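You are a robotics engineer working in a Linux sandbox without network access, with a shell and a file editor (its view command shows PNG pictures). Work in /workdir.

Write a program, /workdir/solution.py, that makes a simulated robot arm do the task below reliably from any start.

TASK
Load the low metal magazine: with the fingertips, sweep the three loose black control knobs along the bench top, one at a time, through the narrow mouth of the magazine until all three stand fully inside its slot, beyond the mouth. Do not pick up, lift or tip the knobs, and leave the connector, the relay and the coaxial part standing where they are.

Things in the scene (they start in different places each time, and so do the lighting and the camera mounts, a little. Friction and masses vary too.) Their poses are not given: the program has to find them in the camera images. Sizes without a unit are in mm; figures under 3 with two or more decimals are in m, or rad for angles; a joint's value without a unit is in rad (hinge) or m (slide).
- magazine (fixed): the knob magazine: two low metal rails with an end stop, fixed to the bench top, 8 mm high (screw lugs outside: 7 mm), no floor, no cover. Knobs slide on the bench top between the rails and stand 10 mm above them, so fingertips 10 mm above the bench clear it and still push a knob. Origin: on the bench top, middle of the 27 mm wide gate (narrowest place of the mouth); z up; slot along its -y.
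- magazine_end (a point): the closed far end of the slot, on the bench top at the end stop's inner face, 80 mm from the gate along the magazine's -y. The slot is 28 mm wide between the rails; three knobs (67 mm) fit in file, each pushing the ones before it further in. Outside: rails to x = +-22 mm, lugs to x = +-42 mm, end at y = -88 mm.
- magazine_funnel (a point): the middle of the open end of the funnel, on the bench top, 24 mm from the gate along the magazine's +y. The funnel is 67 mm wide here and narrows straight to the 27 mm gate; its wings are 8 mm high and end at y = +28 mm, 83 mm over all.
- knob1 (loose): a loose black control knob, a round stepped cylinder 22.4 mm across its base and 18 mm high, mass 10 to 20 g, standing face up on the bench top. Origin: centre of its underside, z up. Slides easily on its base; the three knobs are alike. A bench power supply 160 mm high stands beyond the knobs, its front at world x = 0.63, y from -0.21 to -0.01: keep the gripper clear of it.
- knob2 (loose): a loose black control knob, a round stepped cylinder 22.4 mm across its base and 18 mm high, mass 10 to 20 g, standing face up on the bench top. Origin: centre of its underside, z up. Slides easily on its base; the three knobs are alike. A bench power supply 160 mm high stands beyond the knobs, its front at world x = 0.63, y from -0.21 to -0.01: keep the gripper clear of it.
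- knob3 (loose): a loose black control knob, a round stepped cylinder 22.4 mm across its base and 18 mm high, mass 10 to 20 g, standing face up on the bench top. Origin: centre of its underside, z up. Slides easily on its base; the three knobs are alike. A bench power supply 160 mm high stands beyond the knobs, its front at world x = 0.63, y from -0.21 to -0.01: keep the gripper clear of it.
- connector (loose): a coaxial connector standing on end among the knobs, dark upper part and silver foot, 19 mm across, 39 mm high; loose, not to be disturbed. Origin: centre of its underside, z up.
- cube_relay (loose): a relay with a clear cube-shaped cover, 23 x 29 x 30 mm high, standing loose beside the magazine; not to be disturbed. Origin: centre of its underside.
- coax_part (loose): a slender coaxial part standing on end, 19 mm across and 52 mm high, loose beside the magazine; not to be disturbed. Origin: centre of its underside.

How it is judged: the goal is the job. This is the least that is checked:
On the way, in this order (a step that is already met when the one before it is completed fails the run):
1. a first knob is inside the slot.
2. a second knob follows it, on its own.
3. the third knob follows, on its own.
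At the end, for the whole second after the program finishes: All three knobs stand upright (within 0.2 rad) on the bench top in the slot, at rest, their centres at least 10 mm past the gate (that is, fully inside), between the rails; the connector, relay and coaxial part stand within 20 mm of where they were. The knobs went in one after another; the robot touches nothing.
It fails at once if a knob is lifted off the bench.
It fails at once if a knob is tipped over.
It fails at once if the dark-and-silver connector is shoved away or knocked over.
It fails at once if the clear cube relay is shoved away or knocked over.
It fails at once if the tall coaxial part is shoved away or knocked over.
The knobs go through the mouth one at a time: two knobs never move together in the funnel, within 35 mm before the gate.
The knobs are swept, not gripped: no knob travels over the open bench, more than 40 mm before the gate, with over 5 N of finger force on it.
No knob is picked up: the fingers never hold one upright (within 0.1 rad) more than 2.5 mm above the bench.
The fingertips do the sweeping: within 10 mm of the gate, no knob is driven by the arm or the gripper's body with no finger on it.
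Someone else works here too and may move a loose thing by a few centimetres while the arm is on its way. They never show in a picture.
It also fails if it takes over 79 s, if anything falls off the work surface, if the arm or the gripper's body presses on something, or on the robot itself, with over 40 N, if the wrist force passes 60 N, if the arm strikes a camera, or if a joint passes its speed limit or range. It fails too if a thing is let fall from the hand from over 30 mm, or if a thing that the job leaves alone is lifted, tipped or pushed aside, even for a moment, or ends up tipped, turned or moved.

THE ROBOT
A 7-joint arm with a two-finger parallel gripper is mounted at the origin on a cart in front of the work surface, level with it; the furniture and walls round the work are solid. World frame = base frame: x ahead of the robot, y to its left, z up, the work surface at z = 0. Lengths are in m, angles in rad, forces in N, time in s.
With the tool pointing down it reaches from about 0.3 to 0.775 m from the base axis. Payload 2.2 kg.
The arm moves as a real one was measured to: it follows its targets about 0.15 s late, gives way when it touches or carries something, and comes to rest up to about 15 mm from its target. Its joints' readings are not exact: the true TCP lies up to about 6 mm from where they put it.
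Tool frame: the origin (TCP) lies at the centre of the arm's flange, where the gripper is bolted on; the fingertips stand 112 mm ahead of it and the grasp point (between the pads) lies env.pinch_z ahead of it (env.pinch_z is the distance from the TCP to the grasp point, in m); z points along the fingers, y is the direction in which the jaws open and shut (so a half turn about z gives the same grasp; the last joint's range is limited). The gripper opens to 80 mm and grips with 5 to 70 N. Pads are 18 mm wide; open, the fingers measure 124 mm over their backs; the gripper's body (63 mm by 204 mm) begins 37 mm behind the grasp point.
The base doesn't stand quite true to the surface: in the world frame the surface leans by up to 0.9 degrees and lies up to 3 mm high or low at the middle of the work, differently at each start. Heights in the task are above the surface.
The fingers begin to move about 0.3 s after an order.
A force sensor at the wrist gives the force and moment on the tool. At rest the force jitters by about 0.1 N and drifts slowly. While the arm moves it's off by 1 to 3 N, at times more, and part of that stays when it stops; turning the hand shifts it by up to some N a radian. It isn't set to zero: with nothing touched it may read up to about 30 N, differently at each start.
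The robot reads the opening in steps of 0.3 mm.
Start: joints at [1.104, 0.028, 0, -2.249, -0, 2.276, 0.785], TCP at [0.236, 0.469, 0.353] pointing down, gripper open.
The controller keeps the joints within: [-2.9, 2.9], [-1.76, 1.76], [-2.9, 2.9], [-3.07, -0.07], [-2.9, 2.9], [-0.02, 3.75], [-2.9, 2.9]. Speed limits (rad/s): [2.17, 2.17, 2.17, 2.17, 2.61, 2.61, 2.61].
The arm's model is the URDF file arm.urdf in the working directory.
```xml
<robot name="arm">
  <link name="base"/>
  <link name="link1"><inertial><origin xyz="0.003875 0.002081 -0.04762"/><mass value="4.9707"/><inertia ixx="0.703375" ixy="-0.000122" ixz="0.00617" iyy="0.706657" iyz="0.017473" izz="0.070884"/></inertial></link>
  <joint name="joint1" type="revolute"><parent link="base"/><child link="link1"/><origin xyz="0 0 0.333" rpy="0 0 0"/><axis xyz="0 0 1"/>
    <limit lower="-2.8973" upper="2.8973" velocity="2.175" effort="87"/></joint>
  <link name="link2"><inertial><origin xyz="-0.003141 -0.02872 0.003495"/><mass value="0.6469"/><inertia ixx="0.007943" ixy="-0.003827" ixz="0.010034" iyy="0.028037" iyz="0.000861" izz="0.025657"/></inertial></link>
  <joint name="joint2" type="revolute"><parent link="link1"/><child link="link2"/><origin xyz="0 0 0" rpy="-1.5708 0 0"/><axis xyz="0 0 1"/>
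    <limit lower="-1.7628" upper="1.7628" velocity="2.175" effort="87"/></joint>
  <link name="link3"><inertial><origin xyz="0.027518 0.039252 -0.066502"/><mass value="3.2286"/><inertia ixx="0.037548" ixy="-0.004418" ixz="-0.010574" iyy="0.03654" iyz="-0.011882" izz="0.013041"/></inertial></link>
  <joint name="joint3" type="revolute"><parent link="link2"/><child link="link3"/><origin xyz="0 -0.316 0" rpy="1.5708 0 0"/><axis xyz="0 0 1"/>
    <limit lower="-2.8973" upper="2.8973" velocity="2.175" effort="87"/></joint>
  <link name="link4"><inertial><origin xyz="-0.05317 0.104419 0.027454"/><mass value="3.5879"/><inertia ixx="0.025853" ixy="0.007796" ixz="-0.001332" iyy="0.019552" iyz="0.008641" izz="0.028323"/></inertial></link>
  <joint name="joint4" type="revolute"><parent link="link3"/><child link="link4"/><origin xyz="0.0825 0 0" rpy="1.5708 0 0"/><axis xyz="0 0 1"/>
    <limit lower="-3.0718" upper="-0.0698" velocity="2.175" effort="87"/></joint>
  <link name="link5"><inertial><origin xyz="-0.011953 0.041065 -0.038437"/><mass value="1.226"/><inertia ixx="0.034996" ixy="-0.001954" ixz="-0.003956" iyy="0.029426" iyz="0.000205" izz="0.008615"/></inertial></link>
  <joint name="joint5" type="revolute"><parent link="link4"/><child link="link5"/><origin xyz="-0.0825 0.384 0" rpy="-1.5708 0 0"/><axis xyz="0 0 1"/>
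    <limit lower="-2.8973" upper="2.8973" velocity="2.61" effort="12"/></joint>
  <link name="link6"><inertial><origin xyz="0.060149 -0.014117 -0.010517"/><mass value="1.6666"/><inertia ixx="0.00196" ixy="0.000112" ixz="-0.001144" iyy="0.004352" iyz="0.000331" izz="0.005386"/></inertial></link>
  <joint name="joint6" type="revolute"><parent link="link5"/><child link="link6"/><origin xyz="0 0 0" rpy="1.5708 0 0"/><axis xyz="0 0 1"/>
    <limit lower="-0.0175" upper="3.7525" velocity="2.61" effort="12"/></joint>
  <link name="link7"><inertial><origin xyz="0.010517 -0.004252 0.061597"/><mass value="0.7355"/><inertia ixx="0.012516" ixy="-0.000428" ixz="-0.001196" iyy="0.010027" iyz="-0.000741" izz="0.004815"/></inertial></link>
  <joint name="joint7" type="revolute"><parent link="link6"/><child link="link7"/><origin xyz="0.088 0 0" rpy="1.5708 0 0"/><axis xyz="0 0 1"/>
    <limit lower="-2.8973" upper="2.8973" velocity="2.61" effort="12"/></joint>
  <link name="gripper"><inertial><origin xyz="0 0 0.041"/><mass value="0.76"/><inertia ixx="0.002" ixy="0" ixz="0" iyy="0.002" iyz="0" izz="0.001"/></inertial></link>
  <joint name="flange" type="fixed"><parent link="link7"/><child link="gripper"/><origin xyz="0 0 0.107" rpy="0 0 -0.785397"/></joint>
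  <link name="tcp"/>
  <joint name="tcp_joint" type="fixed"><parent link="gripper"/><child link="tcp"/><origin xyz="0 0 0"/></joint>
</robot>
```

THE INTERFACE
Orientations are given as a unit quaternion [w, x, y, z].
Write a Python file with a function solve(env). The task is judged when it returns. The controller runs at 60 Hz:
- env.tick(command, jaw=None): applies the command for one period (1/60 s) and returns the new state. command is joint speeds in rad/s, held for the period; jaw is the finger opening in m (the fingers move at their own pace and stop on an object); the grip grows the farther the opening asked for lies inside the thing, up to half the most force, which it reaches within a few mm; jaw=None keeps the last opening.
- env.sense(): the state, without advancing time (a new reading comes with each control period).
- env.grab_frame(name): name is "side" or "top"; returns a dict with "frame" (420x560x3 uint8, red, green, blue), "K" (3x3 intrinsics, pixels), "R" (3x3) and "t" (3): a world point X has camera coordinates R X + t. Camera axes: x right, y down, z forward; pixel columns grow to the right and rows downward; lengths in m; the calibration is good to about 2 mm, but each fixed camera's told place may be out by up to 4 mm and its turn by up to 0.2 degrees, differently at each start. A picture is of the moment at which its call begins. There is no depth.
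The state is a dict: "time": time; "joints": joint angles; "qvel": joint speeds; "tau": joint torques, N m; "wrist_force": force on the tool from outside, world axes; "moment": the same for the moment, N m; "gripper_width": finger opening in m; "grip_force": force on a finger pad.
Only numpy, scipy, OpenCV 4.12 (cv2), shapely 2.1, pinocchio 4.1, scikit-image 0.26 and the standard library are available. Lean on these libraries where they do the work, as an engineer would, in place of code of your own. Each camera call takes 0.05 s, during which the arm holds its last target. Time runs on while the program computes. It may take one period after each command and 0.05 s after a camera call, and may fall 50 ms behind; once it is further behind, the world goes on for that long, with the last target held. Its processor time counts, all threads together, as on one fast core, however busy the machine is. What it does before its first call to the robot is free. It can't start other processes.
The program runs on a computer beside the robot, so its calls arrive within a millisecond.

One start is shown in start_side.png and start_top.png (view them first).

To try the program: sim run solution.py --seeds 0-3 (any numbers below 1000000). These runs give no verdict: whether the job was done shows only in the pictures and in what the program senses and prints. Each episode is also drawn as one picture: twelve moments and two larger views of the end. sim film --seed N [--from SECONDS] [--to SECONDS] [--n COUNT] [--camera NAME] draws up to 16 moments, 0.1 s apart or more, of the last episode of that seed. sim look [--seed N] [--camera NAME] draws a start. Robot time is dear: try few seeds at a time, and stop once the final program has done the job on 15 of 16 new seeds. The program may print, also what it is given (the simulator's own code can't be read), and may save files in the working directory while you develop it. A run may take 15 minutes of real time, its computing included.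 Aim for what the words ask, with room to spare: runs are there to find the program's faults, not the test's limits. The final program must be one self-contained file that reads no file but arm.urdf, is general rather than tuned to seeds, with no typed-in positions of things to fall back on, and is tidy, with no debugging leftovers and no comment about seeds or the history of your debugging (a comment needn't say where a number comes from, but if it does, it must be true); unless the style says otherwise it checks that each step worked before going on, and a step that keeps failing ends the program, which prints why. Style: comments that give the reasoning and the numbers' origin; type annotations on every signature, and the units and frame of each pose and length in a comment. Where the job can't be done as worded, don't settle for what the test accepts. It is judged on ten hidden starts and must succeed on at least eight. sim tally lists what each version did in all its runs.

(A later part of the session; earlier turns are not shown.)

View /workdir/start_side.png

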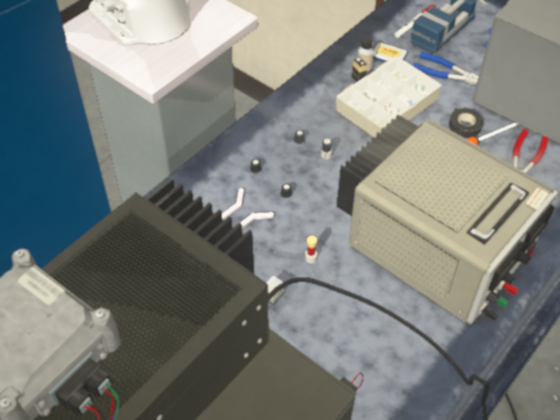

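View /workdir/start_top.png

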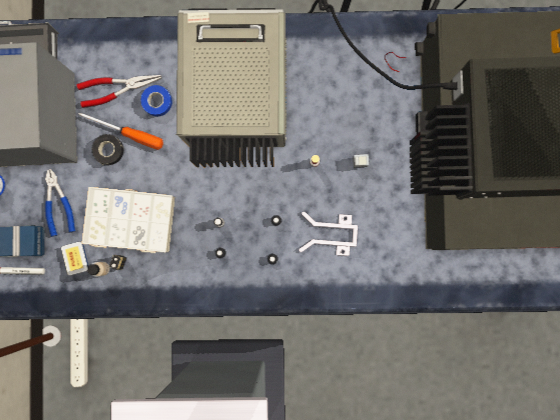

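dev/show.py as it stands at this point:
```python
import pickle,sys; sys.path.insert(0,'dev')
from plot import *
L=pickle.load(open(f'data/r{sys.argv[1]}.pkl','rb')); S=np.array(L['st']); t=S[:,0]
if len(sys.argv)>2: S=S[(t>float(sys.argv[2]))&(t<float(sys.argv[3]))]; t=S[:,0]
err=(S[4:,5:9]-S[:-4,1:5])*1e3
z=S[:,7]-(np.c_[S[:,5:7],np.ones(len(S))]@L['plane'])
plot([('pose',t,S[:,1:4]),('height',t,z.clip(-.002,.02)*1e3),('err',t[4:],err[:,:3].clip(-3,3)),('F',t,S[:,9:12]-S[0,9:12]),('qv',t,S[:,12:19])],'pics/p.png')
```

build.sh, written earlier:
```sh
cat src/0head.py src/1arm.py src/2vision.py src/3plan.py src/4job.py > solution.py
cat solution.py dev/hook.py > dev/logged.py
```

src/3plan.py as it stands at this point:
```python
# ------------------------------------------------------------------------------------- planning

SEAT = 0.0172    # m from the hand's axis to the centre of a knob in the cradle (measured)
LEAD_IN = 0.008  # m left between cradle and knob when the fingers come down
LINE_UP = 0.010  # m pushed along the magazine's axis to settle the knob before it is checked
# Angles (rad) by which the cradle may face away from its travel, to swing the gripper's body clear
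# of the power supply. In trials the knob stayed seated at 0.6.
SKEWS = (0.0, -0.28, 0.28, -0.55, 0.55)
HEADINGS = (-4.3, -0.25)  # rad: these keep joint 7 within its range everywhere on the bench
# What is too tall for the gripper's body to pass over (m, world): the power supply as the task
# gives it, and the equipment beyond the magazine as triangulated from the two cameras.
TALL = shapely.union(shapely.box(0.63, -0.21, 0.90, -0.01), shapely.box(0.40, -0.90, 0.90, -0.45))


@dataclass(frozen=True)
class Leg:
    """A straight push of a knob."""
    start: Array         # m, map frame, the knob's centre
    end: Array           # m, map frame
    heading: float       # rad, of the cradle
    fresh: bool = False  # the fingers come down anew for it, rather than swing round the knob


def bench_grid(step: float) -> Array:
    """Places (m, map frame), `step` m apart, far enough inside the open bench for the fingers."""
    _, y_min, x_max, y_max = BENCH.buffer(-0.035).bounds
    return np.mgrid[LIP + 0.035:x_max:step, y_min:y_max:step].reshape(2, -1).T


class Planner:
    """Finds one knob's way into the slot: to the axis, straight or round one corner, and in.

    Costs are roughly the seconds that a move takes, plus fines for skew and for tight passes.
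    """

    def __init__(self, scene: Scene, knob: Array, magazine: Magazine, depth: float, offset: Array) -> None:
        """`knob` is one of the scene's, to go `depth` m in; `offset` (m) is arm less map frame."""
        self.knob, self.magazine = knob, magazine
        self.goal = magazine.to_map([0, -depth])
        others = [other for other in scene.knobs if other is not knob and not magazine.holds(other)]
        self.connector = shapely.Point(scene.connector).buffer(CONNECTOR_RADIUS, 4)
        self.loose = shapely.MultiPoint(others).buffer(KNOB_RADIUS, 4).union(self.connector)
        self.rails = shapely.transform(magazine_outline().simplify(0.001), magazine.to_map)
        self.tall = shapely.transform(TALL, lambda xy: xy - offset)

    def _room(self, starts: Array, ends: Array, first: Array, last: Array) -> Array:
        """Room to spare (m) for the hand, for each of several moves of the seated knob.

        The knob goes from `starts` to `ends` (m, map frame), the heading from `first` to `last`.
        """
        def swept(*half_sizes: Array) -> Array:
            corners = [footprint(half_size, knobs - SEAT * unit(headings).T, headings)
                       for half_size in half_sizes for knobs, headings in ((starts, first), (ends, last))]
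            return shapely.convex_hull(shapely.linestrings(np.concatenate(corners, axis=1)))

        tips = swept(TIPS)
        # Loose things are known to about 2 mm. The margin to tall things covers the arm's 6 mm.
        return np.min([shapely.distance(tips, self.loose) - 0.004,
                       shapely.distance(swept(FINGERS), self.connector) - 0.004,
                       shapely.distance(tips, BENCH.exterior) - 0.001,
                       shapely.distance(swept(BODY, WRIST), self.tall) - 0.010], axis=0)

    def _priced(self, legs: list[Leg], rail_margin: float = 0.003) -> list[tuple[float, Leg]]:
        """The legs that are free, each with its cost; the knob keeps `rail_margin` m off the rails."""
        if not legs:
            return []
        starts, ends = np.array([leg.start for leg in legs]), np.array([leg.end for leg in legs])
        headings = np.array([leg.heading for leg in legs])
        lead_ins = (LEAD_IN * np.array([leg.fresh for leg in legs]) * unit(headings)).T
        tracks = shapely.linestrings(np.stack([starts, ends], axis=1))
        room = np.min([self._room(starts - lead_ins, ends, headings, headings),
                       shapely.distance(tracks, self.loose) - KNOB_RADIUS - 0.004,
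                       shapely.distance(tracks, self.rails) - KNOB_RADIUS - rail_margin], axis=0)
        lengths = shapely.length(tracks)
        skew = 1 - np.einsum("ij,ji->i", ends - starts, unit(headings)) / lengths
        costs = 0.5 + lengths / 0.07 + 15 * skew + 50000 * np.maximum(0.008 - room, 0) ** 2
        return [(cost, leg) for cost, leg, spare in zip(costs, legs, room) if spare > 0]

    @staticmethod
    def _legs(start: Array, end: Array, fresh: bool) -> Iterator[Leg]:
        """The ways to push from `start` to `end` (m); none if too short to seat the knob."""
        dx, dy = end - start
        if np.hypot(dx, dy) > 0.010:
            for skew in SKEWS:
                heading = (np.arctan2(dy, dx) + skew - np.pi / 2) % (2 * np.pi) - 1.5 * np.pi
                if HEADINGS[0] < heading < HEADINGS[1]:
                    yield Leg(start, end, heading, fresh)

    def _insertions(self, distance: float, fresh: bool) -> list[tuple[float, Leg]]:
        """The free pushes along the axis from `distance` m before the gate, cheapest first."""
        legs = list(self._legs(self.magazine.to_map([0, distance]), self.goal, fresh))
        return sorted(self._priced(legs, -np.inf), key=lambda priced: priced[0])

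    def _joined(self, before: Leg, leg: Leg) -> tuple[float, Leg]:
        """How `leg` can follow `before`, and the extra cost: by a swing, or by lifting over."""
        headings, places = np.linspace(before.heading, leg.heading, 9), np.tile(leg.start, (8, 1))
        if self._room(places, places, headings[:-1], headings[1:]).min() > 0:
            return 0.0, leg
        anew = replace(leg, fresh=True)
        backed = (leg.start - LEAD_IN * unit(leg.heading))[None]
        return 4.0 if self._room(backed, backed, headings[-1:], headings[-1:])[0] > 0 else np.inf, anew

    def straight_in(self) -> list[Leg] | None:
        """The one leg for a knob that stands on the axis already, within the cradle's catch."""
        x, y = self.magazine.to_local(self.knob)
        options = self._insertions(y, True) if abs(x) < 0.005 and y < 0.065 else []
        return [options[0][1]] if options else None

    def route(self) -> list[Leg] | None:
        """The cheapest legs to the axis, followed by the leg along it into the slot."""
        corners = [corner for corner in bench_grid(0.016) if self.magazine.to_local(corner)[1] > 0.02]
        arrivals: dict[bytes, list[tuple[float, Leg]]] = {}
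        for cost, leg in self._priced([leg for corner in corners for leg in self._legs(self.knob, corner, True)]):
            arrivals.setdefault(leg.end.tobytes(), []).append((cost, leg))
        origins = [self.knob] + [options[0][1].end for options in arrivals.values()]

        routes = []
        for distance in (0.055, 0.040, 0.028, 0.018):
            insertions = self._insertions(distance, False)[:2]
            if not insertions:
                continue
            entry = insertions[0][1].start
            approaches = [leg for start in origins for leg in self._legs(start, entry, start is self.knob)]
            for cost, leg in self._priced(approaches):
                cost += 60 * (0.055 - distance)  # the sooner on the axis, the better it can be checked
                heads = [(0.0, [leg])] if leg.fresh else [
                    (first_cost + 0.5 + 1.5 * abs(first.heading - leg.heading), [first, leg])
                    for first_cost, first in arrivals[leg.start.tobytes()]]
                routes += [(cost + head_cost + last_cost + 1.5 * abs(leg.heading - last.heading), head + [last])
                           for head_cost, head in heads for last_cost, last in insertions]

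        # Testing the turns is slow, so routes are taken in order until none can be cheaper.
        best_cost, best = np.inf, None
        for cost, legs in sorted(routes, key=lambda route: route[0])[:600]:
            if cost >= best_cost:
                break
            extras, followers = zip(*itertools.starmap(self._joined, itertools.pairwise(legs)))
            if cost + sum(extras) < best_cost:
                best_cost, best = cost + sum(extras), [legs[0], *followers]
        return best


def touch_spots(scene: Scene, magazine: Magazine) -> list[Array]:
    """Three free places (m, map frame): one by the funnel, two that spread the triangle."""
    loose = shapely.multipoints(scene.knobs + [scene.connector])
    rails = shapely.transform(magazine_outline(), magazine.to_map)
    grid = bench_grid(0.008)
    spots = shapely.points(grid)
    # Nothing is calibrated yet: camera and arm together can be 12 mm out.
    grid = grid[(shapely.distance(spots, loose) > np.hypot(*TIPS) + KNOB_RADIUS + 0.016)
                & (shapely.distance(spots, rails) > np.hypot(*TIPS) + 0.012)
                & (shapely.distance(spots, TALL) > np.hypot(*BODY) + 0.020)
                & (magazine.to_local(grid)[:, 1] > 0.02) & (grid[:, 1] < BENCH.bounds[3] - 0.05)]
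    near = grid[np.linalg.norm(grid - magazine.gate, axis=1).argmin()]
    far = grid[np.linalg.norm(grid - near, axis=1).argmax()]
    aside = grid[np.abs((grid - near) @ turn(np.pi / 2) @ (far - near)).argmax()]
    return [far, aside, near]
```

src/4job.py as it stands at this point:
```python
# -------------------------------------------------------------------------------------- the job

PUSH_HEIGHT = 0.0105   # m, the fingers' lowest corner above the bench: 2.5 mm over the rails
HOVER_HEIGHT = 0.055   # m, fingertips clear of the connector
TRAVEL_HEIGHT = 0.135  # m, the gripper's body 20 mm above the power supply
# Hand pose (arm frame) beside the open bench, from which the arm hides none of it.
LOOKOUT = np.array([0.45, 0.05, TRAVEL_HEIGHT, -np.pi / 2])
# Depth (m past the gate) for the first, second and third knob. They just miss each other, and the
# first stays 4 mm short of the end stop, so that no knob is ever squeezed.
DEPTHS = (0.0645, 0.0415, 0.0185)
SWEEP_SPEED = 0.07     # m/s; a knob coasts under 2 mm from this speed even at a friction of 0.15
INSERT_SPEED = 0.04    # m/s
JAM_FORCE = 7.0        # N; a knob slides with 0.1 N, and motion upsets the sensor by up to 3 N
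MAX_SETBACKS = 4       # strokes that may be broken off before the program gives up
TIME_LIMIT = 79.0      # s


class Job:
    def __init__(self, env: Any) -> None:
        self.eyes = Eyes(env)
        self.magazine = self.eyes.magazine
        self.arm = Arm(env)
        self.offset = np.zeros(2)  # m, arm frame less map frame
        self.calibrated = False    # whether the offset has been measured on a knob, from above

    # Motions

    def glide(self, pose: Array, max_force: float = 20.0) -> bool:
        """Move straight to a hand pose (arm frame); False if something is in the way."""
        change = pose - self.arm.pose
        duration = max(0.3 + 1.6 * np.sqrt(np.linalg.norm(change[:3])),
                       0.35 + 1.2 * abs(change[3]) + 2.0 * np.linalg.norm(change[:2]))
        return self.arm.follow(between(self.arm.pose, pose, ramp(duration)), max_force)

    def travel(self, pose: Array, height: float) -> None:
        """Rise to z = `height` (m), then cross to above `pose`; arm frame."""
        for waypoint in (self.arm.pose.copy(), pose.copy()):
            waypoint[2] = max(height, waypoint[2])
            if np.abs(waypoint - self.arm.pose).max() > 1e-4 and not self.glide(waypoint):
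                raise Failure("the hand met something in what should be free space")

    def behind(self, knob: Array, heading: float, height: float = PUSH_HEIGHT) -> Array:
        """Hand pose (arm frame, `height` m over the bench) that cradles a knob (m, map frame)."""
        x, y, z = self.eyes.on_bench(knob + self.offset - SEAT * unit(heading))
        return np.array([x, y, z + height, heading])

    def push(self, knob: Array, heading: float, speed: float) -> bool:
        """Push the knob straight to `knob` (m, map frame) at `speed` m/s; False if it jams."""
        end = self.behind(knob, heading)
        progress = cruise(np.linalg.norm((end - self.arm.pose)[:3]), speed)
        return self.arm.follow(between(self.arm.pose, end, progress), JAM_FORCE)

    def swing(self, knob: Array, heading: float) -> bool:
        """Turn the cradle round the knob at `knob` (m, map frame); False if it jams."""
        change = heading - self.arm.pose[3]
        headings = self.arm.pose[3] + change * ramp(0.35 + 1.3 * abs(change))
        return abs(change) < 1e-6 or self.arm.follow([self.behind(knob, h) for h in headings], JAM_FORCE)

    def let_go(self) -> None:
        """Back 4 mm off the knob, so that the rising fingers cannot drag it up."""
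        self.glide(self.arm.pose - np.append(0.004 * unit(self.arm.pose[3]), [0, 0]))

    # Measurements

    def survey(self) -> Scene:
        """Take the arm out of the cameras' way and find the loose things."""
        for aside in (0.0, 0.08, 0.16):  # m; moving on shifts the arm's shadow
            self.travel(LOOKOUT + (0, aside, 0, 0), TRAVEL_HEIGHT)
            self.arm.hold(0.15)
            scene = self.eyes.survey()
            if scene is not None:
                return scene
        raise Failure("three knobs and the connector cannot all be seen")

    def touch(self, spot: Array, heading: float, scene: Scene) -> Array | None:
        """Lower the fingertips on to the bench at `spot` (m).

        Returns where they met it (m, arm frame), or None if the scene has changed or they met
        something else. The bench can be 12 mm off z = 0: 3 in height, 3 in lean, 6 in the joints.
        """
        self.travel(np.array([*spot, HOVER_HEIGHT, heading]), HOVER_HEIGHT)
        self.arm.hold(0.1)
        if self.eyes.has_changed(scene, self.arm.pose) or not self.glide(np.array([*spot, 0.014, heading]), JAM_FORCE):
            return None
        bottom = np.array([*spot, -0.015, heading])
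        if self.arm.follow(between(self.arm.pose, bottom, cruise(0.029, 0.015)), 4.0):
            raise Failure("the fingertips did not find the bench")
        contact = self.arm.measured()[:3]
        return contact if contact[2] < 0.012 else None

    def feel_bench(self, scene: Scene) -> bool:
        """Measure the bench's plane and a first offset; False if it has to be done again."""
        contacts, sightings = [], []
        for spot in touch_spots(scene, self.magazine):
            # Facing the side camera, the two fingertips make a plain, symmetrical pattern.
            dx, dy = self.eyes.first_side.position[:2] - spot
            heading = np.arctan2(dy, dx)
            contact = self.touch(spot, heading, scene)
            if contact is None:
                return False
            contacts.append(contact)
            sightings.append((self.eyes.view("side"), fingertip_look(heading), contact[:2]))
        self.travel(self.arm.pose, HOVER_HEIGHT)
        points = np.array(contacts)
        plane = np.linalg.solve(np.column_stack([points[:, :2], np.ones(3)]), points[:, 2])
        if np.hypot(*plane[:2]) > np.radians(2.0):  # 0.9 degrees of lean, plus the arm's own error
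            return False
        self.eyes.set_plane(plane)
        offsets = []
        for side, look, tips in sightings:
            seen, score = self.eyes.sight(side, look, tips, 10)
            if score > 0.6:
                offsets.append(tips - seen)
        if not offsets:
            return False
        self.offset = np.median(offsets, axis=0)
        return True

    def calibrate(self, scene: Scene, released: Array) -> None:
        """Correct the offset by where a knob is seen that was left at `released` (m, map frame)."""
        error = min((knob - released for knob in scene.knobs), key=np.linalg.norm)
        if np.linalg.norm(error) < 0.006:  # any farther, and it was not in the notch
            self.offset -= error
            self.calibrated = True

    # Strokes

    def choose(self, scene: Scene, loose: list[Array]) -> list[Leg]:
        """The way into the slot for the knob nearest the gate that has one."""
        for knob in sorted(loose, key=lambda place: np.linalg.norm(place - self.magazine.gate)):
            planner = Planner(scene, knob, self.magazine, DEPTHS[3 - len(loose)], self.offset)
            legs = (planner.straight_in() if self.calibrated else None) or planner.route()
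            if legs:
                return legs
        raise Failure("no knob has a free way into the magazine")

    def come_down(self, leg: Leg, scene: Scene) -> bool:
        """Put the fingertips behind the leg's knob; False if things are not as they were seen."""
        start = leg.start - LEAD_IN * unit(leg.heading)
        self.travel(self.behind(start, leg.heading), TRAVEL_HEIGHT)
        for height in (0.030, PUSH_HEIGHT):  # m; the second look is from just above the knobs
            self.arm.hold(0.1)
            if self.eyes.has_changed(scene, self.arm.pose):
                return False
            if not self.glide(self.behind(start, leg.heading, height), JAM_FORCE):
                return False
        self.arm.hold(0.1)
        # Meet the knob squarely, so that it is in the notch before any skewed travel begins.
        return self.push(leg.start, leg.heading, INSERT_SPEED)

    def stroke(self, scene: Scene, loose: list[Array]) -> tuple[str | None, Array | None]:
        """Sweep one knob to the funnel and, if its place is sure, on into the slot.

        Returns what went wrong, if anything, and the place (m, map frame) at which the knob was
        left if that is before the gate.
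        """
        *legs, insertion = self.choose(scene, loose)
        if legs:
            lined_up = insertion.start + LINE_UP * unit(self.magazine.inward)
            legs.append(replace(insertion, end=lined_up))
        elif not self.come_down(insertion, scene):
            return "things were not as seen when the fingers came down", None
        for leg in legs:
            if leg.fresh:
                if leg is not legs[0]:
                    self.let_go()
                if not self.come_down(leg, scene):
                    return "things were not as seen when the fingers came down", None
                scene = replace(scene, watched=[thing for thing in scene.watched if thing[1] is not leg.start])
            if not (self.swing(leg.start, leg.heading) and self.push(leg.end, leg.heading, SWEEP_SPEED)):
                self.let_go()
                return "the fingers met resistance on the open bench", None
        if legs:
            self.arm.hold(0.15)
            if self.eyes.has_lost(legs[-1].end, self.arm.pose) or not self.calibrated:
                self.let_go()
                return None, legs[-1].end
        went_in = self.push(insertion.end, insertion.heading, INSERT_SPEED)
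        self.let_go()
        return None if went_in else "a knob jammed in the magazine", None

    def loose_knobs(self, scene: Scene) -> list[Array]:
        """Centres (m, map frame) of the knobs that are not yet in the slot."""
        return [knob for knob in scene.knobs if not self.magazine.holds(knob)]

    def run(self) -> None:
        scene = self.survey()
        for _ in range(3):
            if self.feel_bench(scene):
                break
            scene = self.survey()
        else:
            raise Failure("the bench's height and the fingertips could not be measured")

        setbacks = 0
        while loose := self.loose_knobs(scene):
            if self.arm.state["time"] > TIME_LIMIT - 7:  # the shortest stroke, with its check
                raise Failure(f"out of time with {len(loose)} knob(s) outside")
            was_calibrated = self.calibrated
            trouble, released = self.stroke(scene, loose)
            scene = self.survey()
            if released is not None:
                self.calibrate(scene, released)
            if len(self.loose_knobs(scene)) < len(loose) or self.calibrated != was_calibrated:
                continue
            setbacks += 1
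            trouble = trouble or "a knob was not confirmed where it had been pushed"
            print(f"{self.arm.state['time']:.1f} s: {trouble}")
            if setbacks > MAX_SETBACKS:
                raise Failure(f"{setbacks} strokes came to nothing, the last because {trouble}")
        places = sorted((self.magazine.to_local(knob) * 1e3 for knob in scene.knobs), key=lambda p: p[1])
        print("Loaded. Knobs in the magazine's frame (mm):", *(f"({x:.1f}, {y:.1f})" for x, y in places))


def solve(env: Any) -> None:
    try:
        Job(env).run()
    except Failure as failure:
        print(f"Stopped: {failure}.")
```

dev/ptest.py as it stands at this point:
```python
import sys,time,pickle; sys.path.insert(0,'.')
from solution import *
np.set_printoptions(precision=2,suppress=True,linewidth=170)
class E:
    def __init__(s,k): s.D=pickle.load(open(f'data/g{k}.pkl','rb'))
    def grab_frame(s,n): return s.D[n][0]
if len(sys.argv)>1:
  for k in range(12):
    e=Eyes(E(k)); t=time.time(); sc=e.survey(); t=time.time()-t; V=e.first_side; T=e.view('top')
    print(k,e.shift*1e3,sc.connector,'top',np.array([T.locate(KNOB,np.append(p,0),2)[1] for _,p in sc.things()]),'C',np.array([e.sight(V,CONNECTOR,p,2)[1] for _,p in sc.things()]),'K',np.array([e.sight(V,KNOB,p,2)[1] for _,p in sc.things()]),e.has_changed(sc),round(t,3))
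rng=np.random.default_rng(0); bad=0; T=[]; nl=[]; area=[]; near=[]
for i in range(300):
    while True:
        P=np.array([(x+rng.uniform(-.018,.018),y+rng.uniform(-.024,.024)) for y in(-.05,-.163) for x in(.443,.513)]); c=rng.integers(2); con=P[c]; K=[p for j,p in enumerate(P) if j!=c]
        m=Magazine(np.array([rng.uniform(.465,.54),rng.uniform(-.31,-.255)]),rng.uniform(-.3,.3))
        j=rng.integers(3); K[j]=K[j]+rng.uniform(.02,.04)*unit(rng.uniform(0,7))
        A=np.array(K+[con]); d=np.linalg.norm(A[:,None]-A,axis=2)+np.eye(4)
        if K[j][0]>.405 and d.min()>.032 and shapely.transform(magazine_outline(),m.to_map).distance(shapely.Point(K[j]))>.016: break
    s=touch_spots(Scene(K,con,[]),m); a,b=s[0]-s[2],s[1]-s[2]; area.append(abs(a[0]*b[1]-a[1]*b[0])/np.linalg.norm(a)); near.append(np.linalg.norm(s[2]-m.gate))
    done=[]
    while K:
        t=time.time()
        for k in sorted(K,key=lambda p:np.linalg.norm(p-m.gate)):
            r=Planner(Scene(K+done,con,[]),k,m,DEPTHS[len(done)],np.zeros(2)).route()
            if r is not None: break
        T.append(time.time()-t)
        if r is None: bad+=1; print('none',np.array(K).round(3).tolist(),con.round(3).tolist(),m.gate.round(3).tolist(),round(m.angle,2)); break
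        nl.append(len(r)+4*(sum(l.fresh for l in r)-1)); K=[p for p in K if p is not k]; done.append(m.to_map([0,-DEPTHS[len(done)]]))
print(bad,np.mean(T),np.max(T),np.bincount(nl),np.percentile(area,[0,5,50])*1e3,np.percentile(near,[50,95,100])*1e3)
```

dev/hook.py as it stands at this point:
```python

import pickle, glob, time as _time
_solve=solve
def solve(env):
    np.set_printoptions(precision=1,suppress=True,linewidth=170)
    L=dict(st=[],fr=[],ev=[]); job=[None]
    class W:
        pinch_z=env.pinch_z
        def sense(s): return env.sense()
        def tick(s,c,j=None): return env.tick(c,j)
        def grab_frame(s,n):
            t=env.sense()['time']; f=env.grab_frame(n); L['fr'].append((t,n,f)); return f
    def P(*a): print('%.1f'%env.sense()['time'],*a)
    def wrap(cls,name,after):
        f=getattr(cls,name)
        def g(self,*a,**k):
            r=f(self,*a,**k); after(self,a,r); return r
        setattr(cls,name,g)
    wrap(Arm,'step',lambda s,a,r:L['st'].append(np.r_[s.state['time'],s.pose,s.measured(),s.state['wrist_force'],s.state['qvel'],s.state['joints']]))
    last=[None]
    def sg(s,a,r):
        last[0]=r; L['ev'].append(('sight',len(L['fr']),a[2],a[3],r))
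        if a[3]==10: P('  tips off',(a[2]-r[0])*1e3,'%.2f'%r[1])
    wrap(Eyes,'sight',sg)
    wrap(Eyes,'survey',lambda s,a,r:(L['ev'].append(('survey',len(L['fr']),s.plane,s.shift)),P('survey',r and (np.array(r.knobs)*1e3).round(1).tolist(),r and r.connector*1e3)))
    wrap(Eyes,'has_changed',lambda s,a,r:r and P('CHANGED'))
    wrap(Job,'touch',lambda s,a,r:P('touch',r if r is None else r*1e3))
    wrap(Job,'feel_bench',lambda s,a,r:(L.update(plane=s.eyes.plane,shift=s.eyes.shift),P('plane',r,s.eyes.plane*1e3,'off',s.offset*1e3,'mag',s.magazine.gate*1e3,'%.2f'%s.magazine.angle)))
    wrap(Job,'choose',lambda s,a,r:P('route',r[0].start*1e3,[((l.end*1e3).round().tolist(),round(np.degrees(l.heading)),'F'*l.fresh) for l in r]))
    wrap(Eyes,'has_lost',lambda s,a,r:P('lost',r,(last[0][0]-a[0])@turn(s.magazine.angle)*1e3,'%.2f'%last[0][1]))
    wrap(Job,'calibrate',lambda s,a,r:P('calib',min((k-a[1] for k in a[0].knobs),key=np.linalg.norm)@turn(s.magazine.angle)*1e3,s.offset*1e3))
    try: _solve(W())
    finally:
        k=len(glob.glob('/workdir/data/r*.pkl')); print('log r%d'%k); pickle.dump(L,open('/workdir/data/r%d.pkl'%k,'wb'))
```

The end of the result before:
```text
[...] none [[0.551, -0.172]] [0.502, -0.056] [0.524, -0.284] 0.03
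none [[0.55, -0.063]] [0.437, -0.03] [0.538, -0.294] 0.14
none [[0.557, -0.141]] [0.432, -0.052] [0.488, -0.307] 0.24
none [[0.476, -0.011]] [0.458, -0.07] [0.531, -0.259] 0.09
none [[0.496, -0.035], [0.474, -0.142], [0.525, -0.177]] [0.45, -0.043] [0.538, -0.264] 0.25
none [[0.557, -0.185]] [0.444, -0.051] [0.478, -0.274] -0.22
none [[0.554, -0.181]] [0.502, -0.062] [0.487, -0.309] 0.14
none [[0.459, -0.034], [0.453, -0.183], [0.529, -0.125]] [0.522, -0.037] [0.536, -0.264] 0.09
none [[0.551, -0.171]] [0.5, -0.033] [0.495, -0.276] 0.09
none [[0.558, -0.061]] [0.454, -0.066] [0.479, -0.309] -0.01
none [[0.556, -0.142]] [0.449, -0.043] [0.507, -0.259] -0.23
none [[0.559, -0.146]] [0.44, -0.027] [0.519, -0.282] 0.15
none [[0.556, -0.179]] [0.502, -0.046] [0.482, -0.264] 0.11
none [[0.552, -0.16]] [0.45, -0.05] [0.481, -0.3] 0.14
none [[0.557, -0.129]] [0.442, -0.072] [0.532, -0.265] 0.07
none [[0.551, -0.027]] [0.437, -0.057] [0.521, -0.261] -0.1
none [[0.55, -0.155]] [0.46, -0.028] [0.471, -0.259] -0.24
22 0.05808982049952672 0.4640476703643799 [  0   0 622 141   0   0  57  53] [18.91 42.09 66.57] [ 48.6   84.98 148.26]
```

```bash
cd /workdir; python3 - <<'E'
s=open('src/3plan.py').read()
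s=s.replace('''    def __init__(self, scene: Scene, knob: Array, magazine: Magazine, depth: float, offset: Array) -> None:
        """`knob` is one of the scene's, to go `depth` m in; `offset` (m) is arm less map frame."""
''','''    def __init__(self, scene: Scene, knob: Array, magazine: Magazine, depth: float,
                 tall: shapely.Geometry) -> None:
        """`knob` is one of the scene's, to go `depth` m in; the gripper's body stays out of `tall`.

        Both `knob` and `tall` are in m in the map frame.
        """
''').replace("self.knob, self.magazine = knob, magazine","self.knob, self.magazine, self.tall = knob, magazine, tall").replace("        self.tall = shapely.transform(TALL, lambda xy: xy - offset)\n","")
s=s.replace("        # Loose things are known to about 2 mm. The margin to tall things covers the arm's 6 mm.\n","        # Loose things are known to about 2 mm; twice that is kept free.\n").replace("self.tall) - 0.010]","self.tall)]")
s=s.replace("(0.055, 0.040, 0.028, 0.018)","(0.055, 0.040, 0.028, 0.018, 0.011)").replace("LINE_UP = 0.010","LINE_UP = 0.006")
open('src/3plan.py','w').write(s)
s=open('src/4job.py').read()
a=s.index("        for knob in sorted(loose"); b=s.index('        raise Failure("no knob has')
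s=s[:a]+'''        in_order = sorted(loose, key=lambda place: np.linalg.norm(place - self.magazine.gate))
        # The margin (m) round tall things shrinks, if it must, to the arm's own error.
        for margin, knob in itertools.product((0.010, 0.006), in_order):
            tall = shapely.transform(TALL.buffer(margin, 3), lambda xy: xy - self.offset)
            planner = Planner(scene, knob, self.magazine, DEPTHS[3 - len(loose)], tall)
            legs = (planner.straight_in() if self.calibrated else None) or planner.route()
            if legs:
                return legs
'''+s[b:]
open('src/4job.py','w').write(s)
s=open('dev/ptest.py').read()
s=s.replace("for k in sorted(K,key=lambda p:np.linalg.norm(p-m.gate)):","for mg,k in itertools.product((.01,.006),sorted(K,key=lambda p:np.linalg.norm(p-m.gate))):").replace("np.zeros(2)).route","TALL.buffer(mg,3)).route")
open('dev/ptest.py','w').write(s)
E
sh dev/build.sh; OMP_NUM_THREADS=1 python3 dev/ptest.py; sed -i "s/k=len(glob.glob('\/workdir\/data\/r\*.pkl')); print('log r%d'%k); pickle.dump(L,open('\/workdir\/data\/r%d.pkl'%k,'wb'))/k=int(_time.time()*1000)%10**7; print('log r%d'%k); pickle.dump(L,open('\/workdir\/data\/r%d.pkl'%k,'wb'))/" dev/hook.py; sh dev/build.sh; sim run dev/logged.py --seeds 2-3
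```

```text
none [[0.43, -0.001]] [0.496, -0.068] [0.508, -0.305] -0.22
none [[0.562, -0.129]] [0.45, -0.056] [0.501, -0.308] 0.15
none [[0.566, -0.168]] [0.441, -0.054] [0.54, -0.306] 0.12
none [[0.557, -0.141]] [0.432, -0.052] [0.488, -0.307] 0.24
none [[0.557, -0.185]] [0.444, -0.051] [0.478, -0.274] -0.22
none [[0.554, -0.181]] [0.502, -0.062] [0.487, -0.309] 0.14
none [[0.558, -0.061]] [0.454, -0.066] [0.479, -0.309] -0.01
none [[0.556, -0.142]] [0.449, -0.043] [0.507, -0.259] -0.23
none [[0.559, -0.146]] [0.44, -0.027] [0.519, -0.282] 0.15
none [[0.556, -0.179]] [0.502, -0.046] [0.482, -0.264] 0.11
none [[0.557, -0.129]] [0.442, -0.072] [0.532, -0.265] 0.07
11 0.0645966370900472 0.45593857765197754 [  0   0 636 162   0   0  48  43] [18.91 42.09 66.57] [ 48.6   84.98 148.26]
seed 2: ran (65.52 s, 0.17 s of it while the program computed)
  peaks (forces smoothed over 0.04 s; joint_speed as a share of its limit): {'wrist_N': 8.36, 'joint_speed': 0.61}; upsets: ['knob1 was moved 19 mm at 2.8 s']
  printed:
    2.2 survey [[529.6, -44.3], [448.4, -152.6], [508.8, -156.2]] [444.2 -45.3]
    3.7 CHANGED
    3.7 touch None
    3.7 plane False [0. 0. 0.] off [0. 0.] mag [ 486.7 -300.1] -0.25
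    6.1 survey [[529.6, -44.3], [508.8, -156.2], [465.4, -161.8]] [444.2 -45.4]
    9.2 touch [489.2 -76.9   2.9]
    12.9 touch [ 425.2 -245.     1.1]
    16.2 touch [ 497.  -261.2    1.5]
    17.0   tips off [-3.2 -1. ] 0.80
    17.0   tips off [-2.9 -4. ] 0.88
    17.0   tips off [-4.2 -3.5] 0.85
    17.0 plane True [ 8.3  7.9 -0.5] off [-3.2 -3.5] mag [ 486.7 -300.1] -0.25
    17.0 route [ 465.4 -161.8] [([500.0, -247.0], -68, 'F'), ([471.0, -363.0], -104, '')]
    24.4 lost False [-0.7  0.4] 0.89
    27.1 survey [[529.6, -44.3], [508.8, -156.2], [497.6, -252.3]] [444.2 -45.4]
    27.1 calib [-1.1 -0. ] [-2.2 -3.8]
    27.1 route [ 498.6 -252.6] [([471.0, -363.0], -104, 'F')]
    36.6 survey [[529.6, -44.3], [508.8, -156.2], [471.7, -361.6]] [444.2 -45.3]
    36.7 route [ 508.8 -156.2] [([500.0, -247.0], -95, 'F'), ([477.0, -340.0], -104, '')]
    42.7 lost False [0.3 0.5] 0.92
    48.1 survey [[529.6, -44.3], [477.2, -339.2], [471.8, -361.4]] [444.2 -45.4]
    48.1 route [529.6 -44.3] [([505.0, -53.0], -161, 'F'), ([500.0, -247.0], -91, ''), ([482.0, -318.0], -104, '')]
    59.4 lost False [0.2 0.5] 0.91
    64.2 survey [[482.5, -317.1], [471.8, -361.3], [477.3, -339.1]] [444.2 -45.4]
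    Loaded. Knobs in the magazine's frame (mm): (0.5, -63.0) (0.4, -40.1) (0.1, -17.5)
    log r2316809
seed 3: ran (61.88 s, 0.26 s of it while the program computed)
  peaks (forces smoothed over 0.04 s; joint_speed as a share of its limit): {'wrist_N': 8.62, 'joint_speed': 0.61}; upsets: ['knob1 was moved 25 mm at 1.6 s']
  printed:
    2.3 survey [[419.5, -150.7], [518.9, -187.7], [440.5, -54.4]] [504.9 -51.6]
    5.7 touch [473.2 -92.8  -0.8]
    9.5 touch [ 425.3 -228.8   -1.9]
    13.0 touch [ 473.  -261.2   -1. ]
    13.7   tips off [2.6 1.4] 0.87
    13.7   tips off [1.1 1.3] 0.88
    13.7   tips off [0.6 1.1] 0.85
    13.7 plane True [ 20.7   1.4 -10.4] off [1.1 1.3] mag [ 470.9 -308.9] 0.05
    13.8 route [ 518.9 -187.7] [([473.0, -213.0], -151, 'F'), ([468.0, -254.0], -97, ''), ([474.0, -373.0], -87, '')]
    24.1 lost False [-0.2  1.1] 0.95
    26.8 survey [[468.4, -259.1], [419.6, -150.7], [440.5, -54.4]] [504.9 -51.6]
    26.8 calib [-0.1  0.8] [1.3 0.5]
    26.8 route [ 468.5 -259.1] [([474.0, -373.0], -87, 'F')]
    36.2 survey [[419.6, -150.7], [475.3, -372.1], [440.5, -54.4]] [504.9 -51.6]
    36.2 route [ 419.6 -150.7] [([468.0, -254.0], -65, 'F'), ([473.0, -350.0], -87, '')]
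    43.1 lost False [-0.2  0.1] 0.97
    48.5 survey [[475.3, -372.0], [473.9, -349.2], [440.5, -54.4]] [504.9 -51.6]
    48.6 route [440.5 -54.4] [([468.0, -254.0], -82, 'F'), ([472.0, -327.0], -87, '')]
    55.8 lost False [-0.2  0.3] 0.97
    60.6 survey [[475.3, -372.0], [472.7, -326.5], [473.9, -349.2]] [504.9 -51.6]
    Loaded. Knobs in the magazine's frame (mm): (1.3, -63.3) (1.0, -40.4) (0.9, -17.7)
    log r2313068
seed 2 drawn, picture: /workdir/pics/film_20_2.png
seed 3 drawn, picture: /workdir/pics/film_20_3.png
2 run
```

```bash
cd /workdir; python3 dev/show.py 2313068 24 62
```

View /workdir/pics/film_20_2.png

View /workdir/pics/p.png

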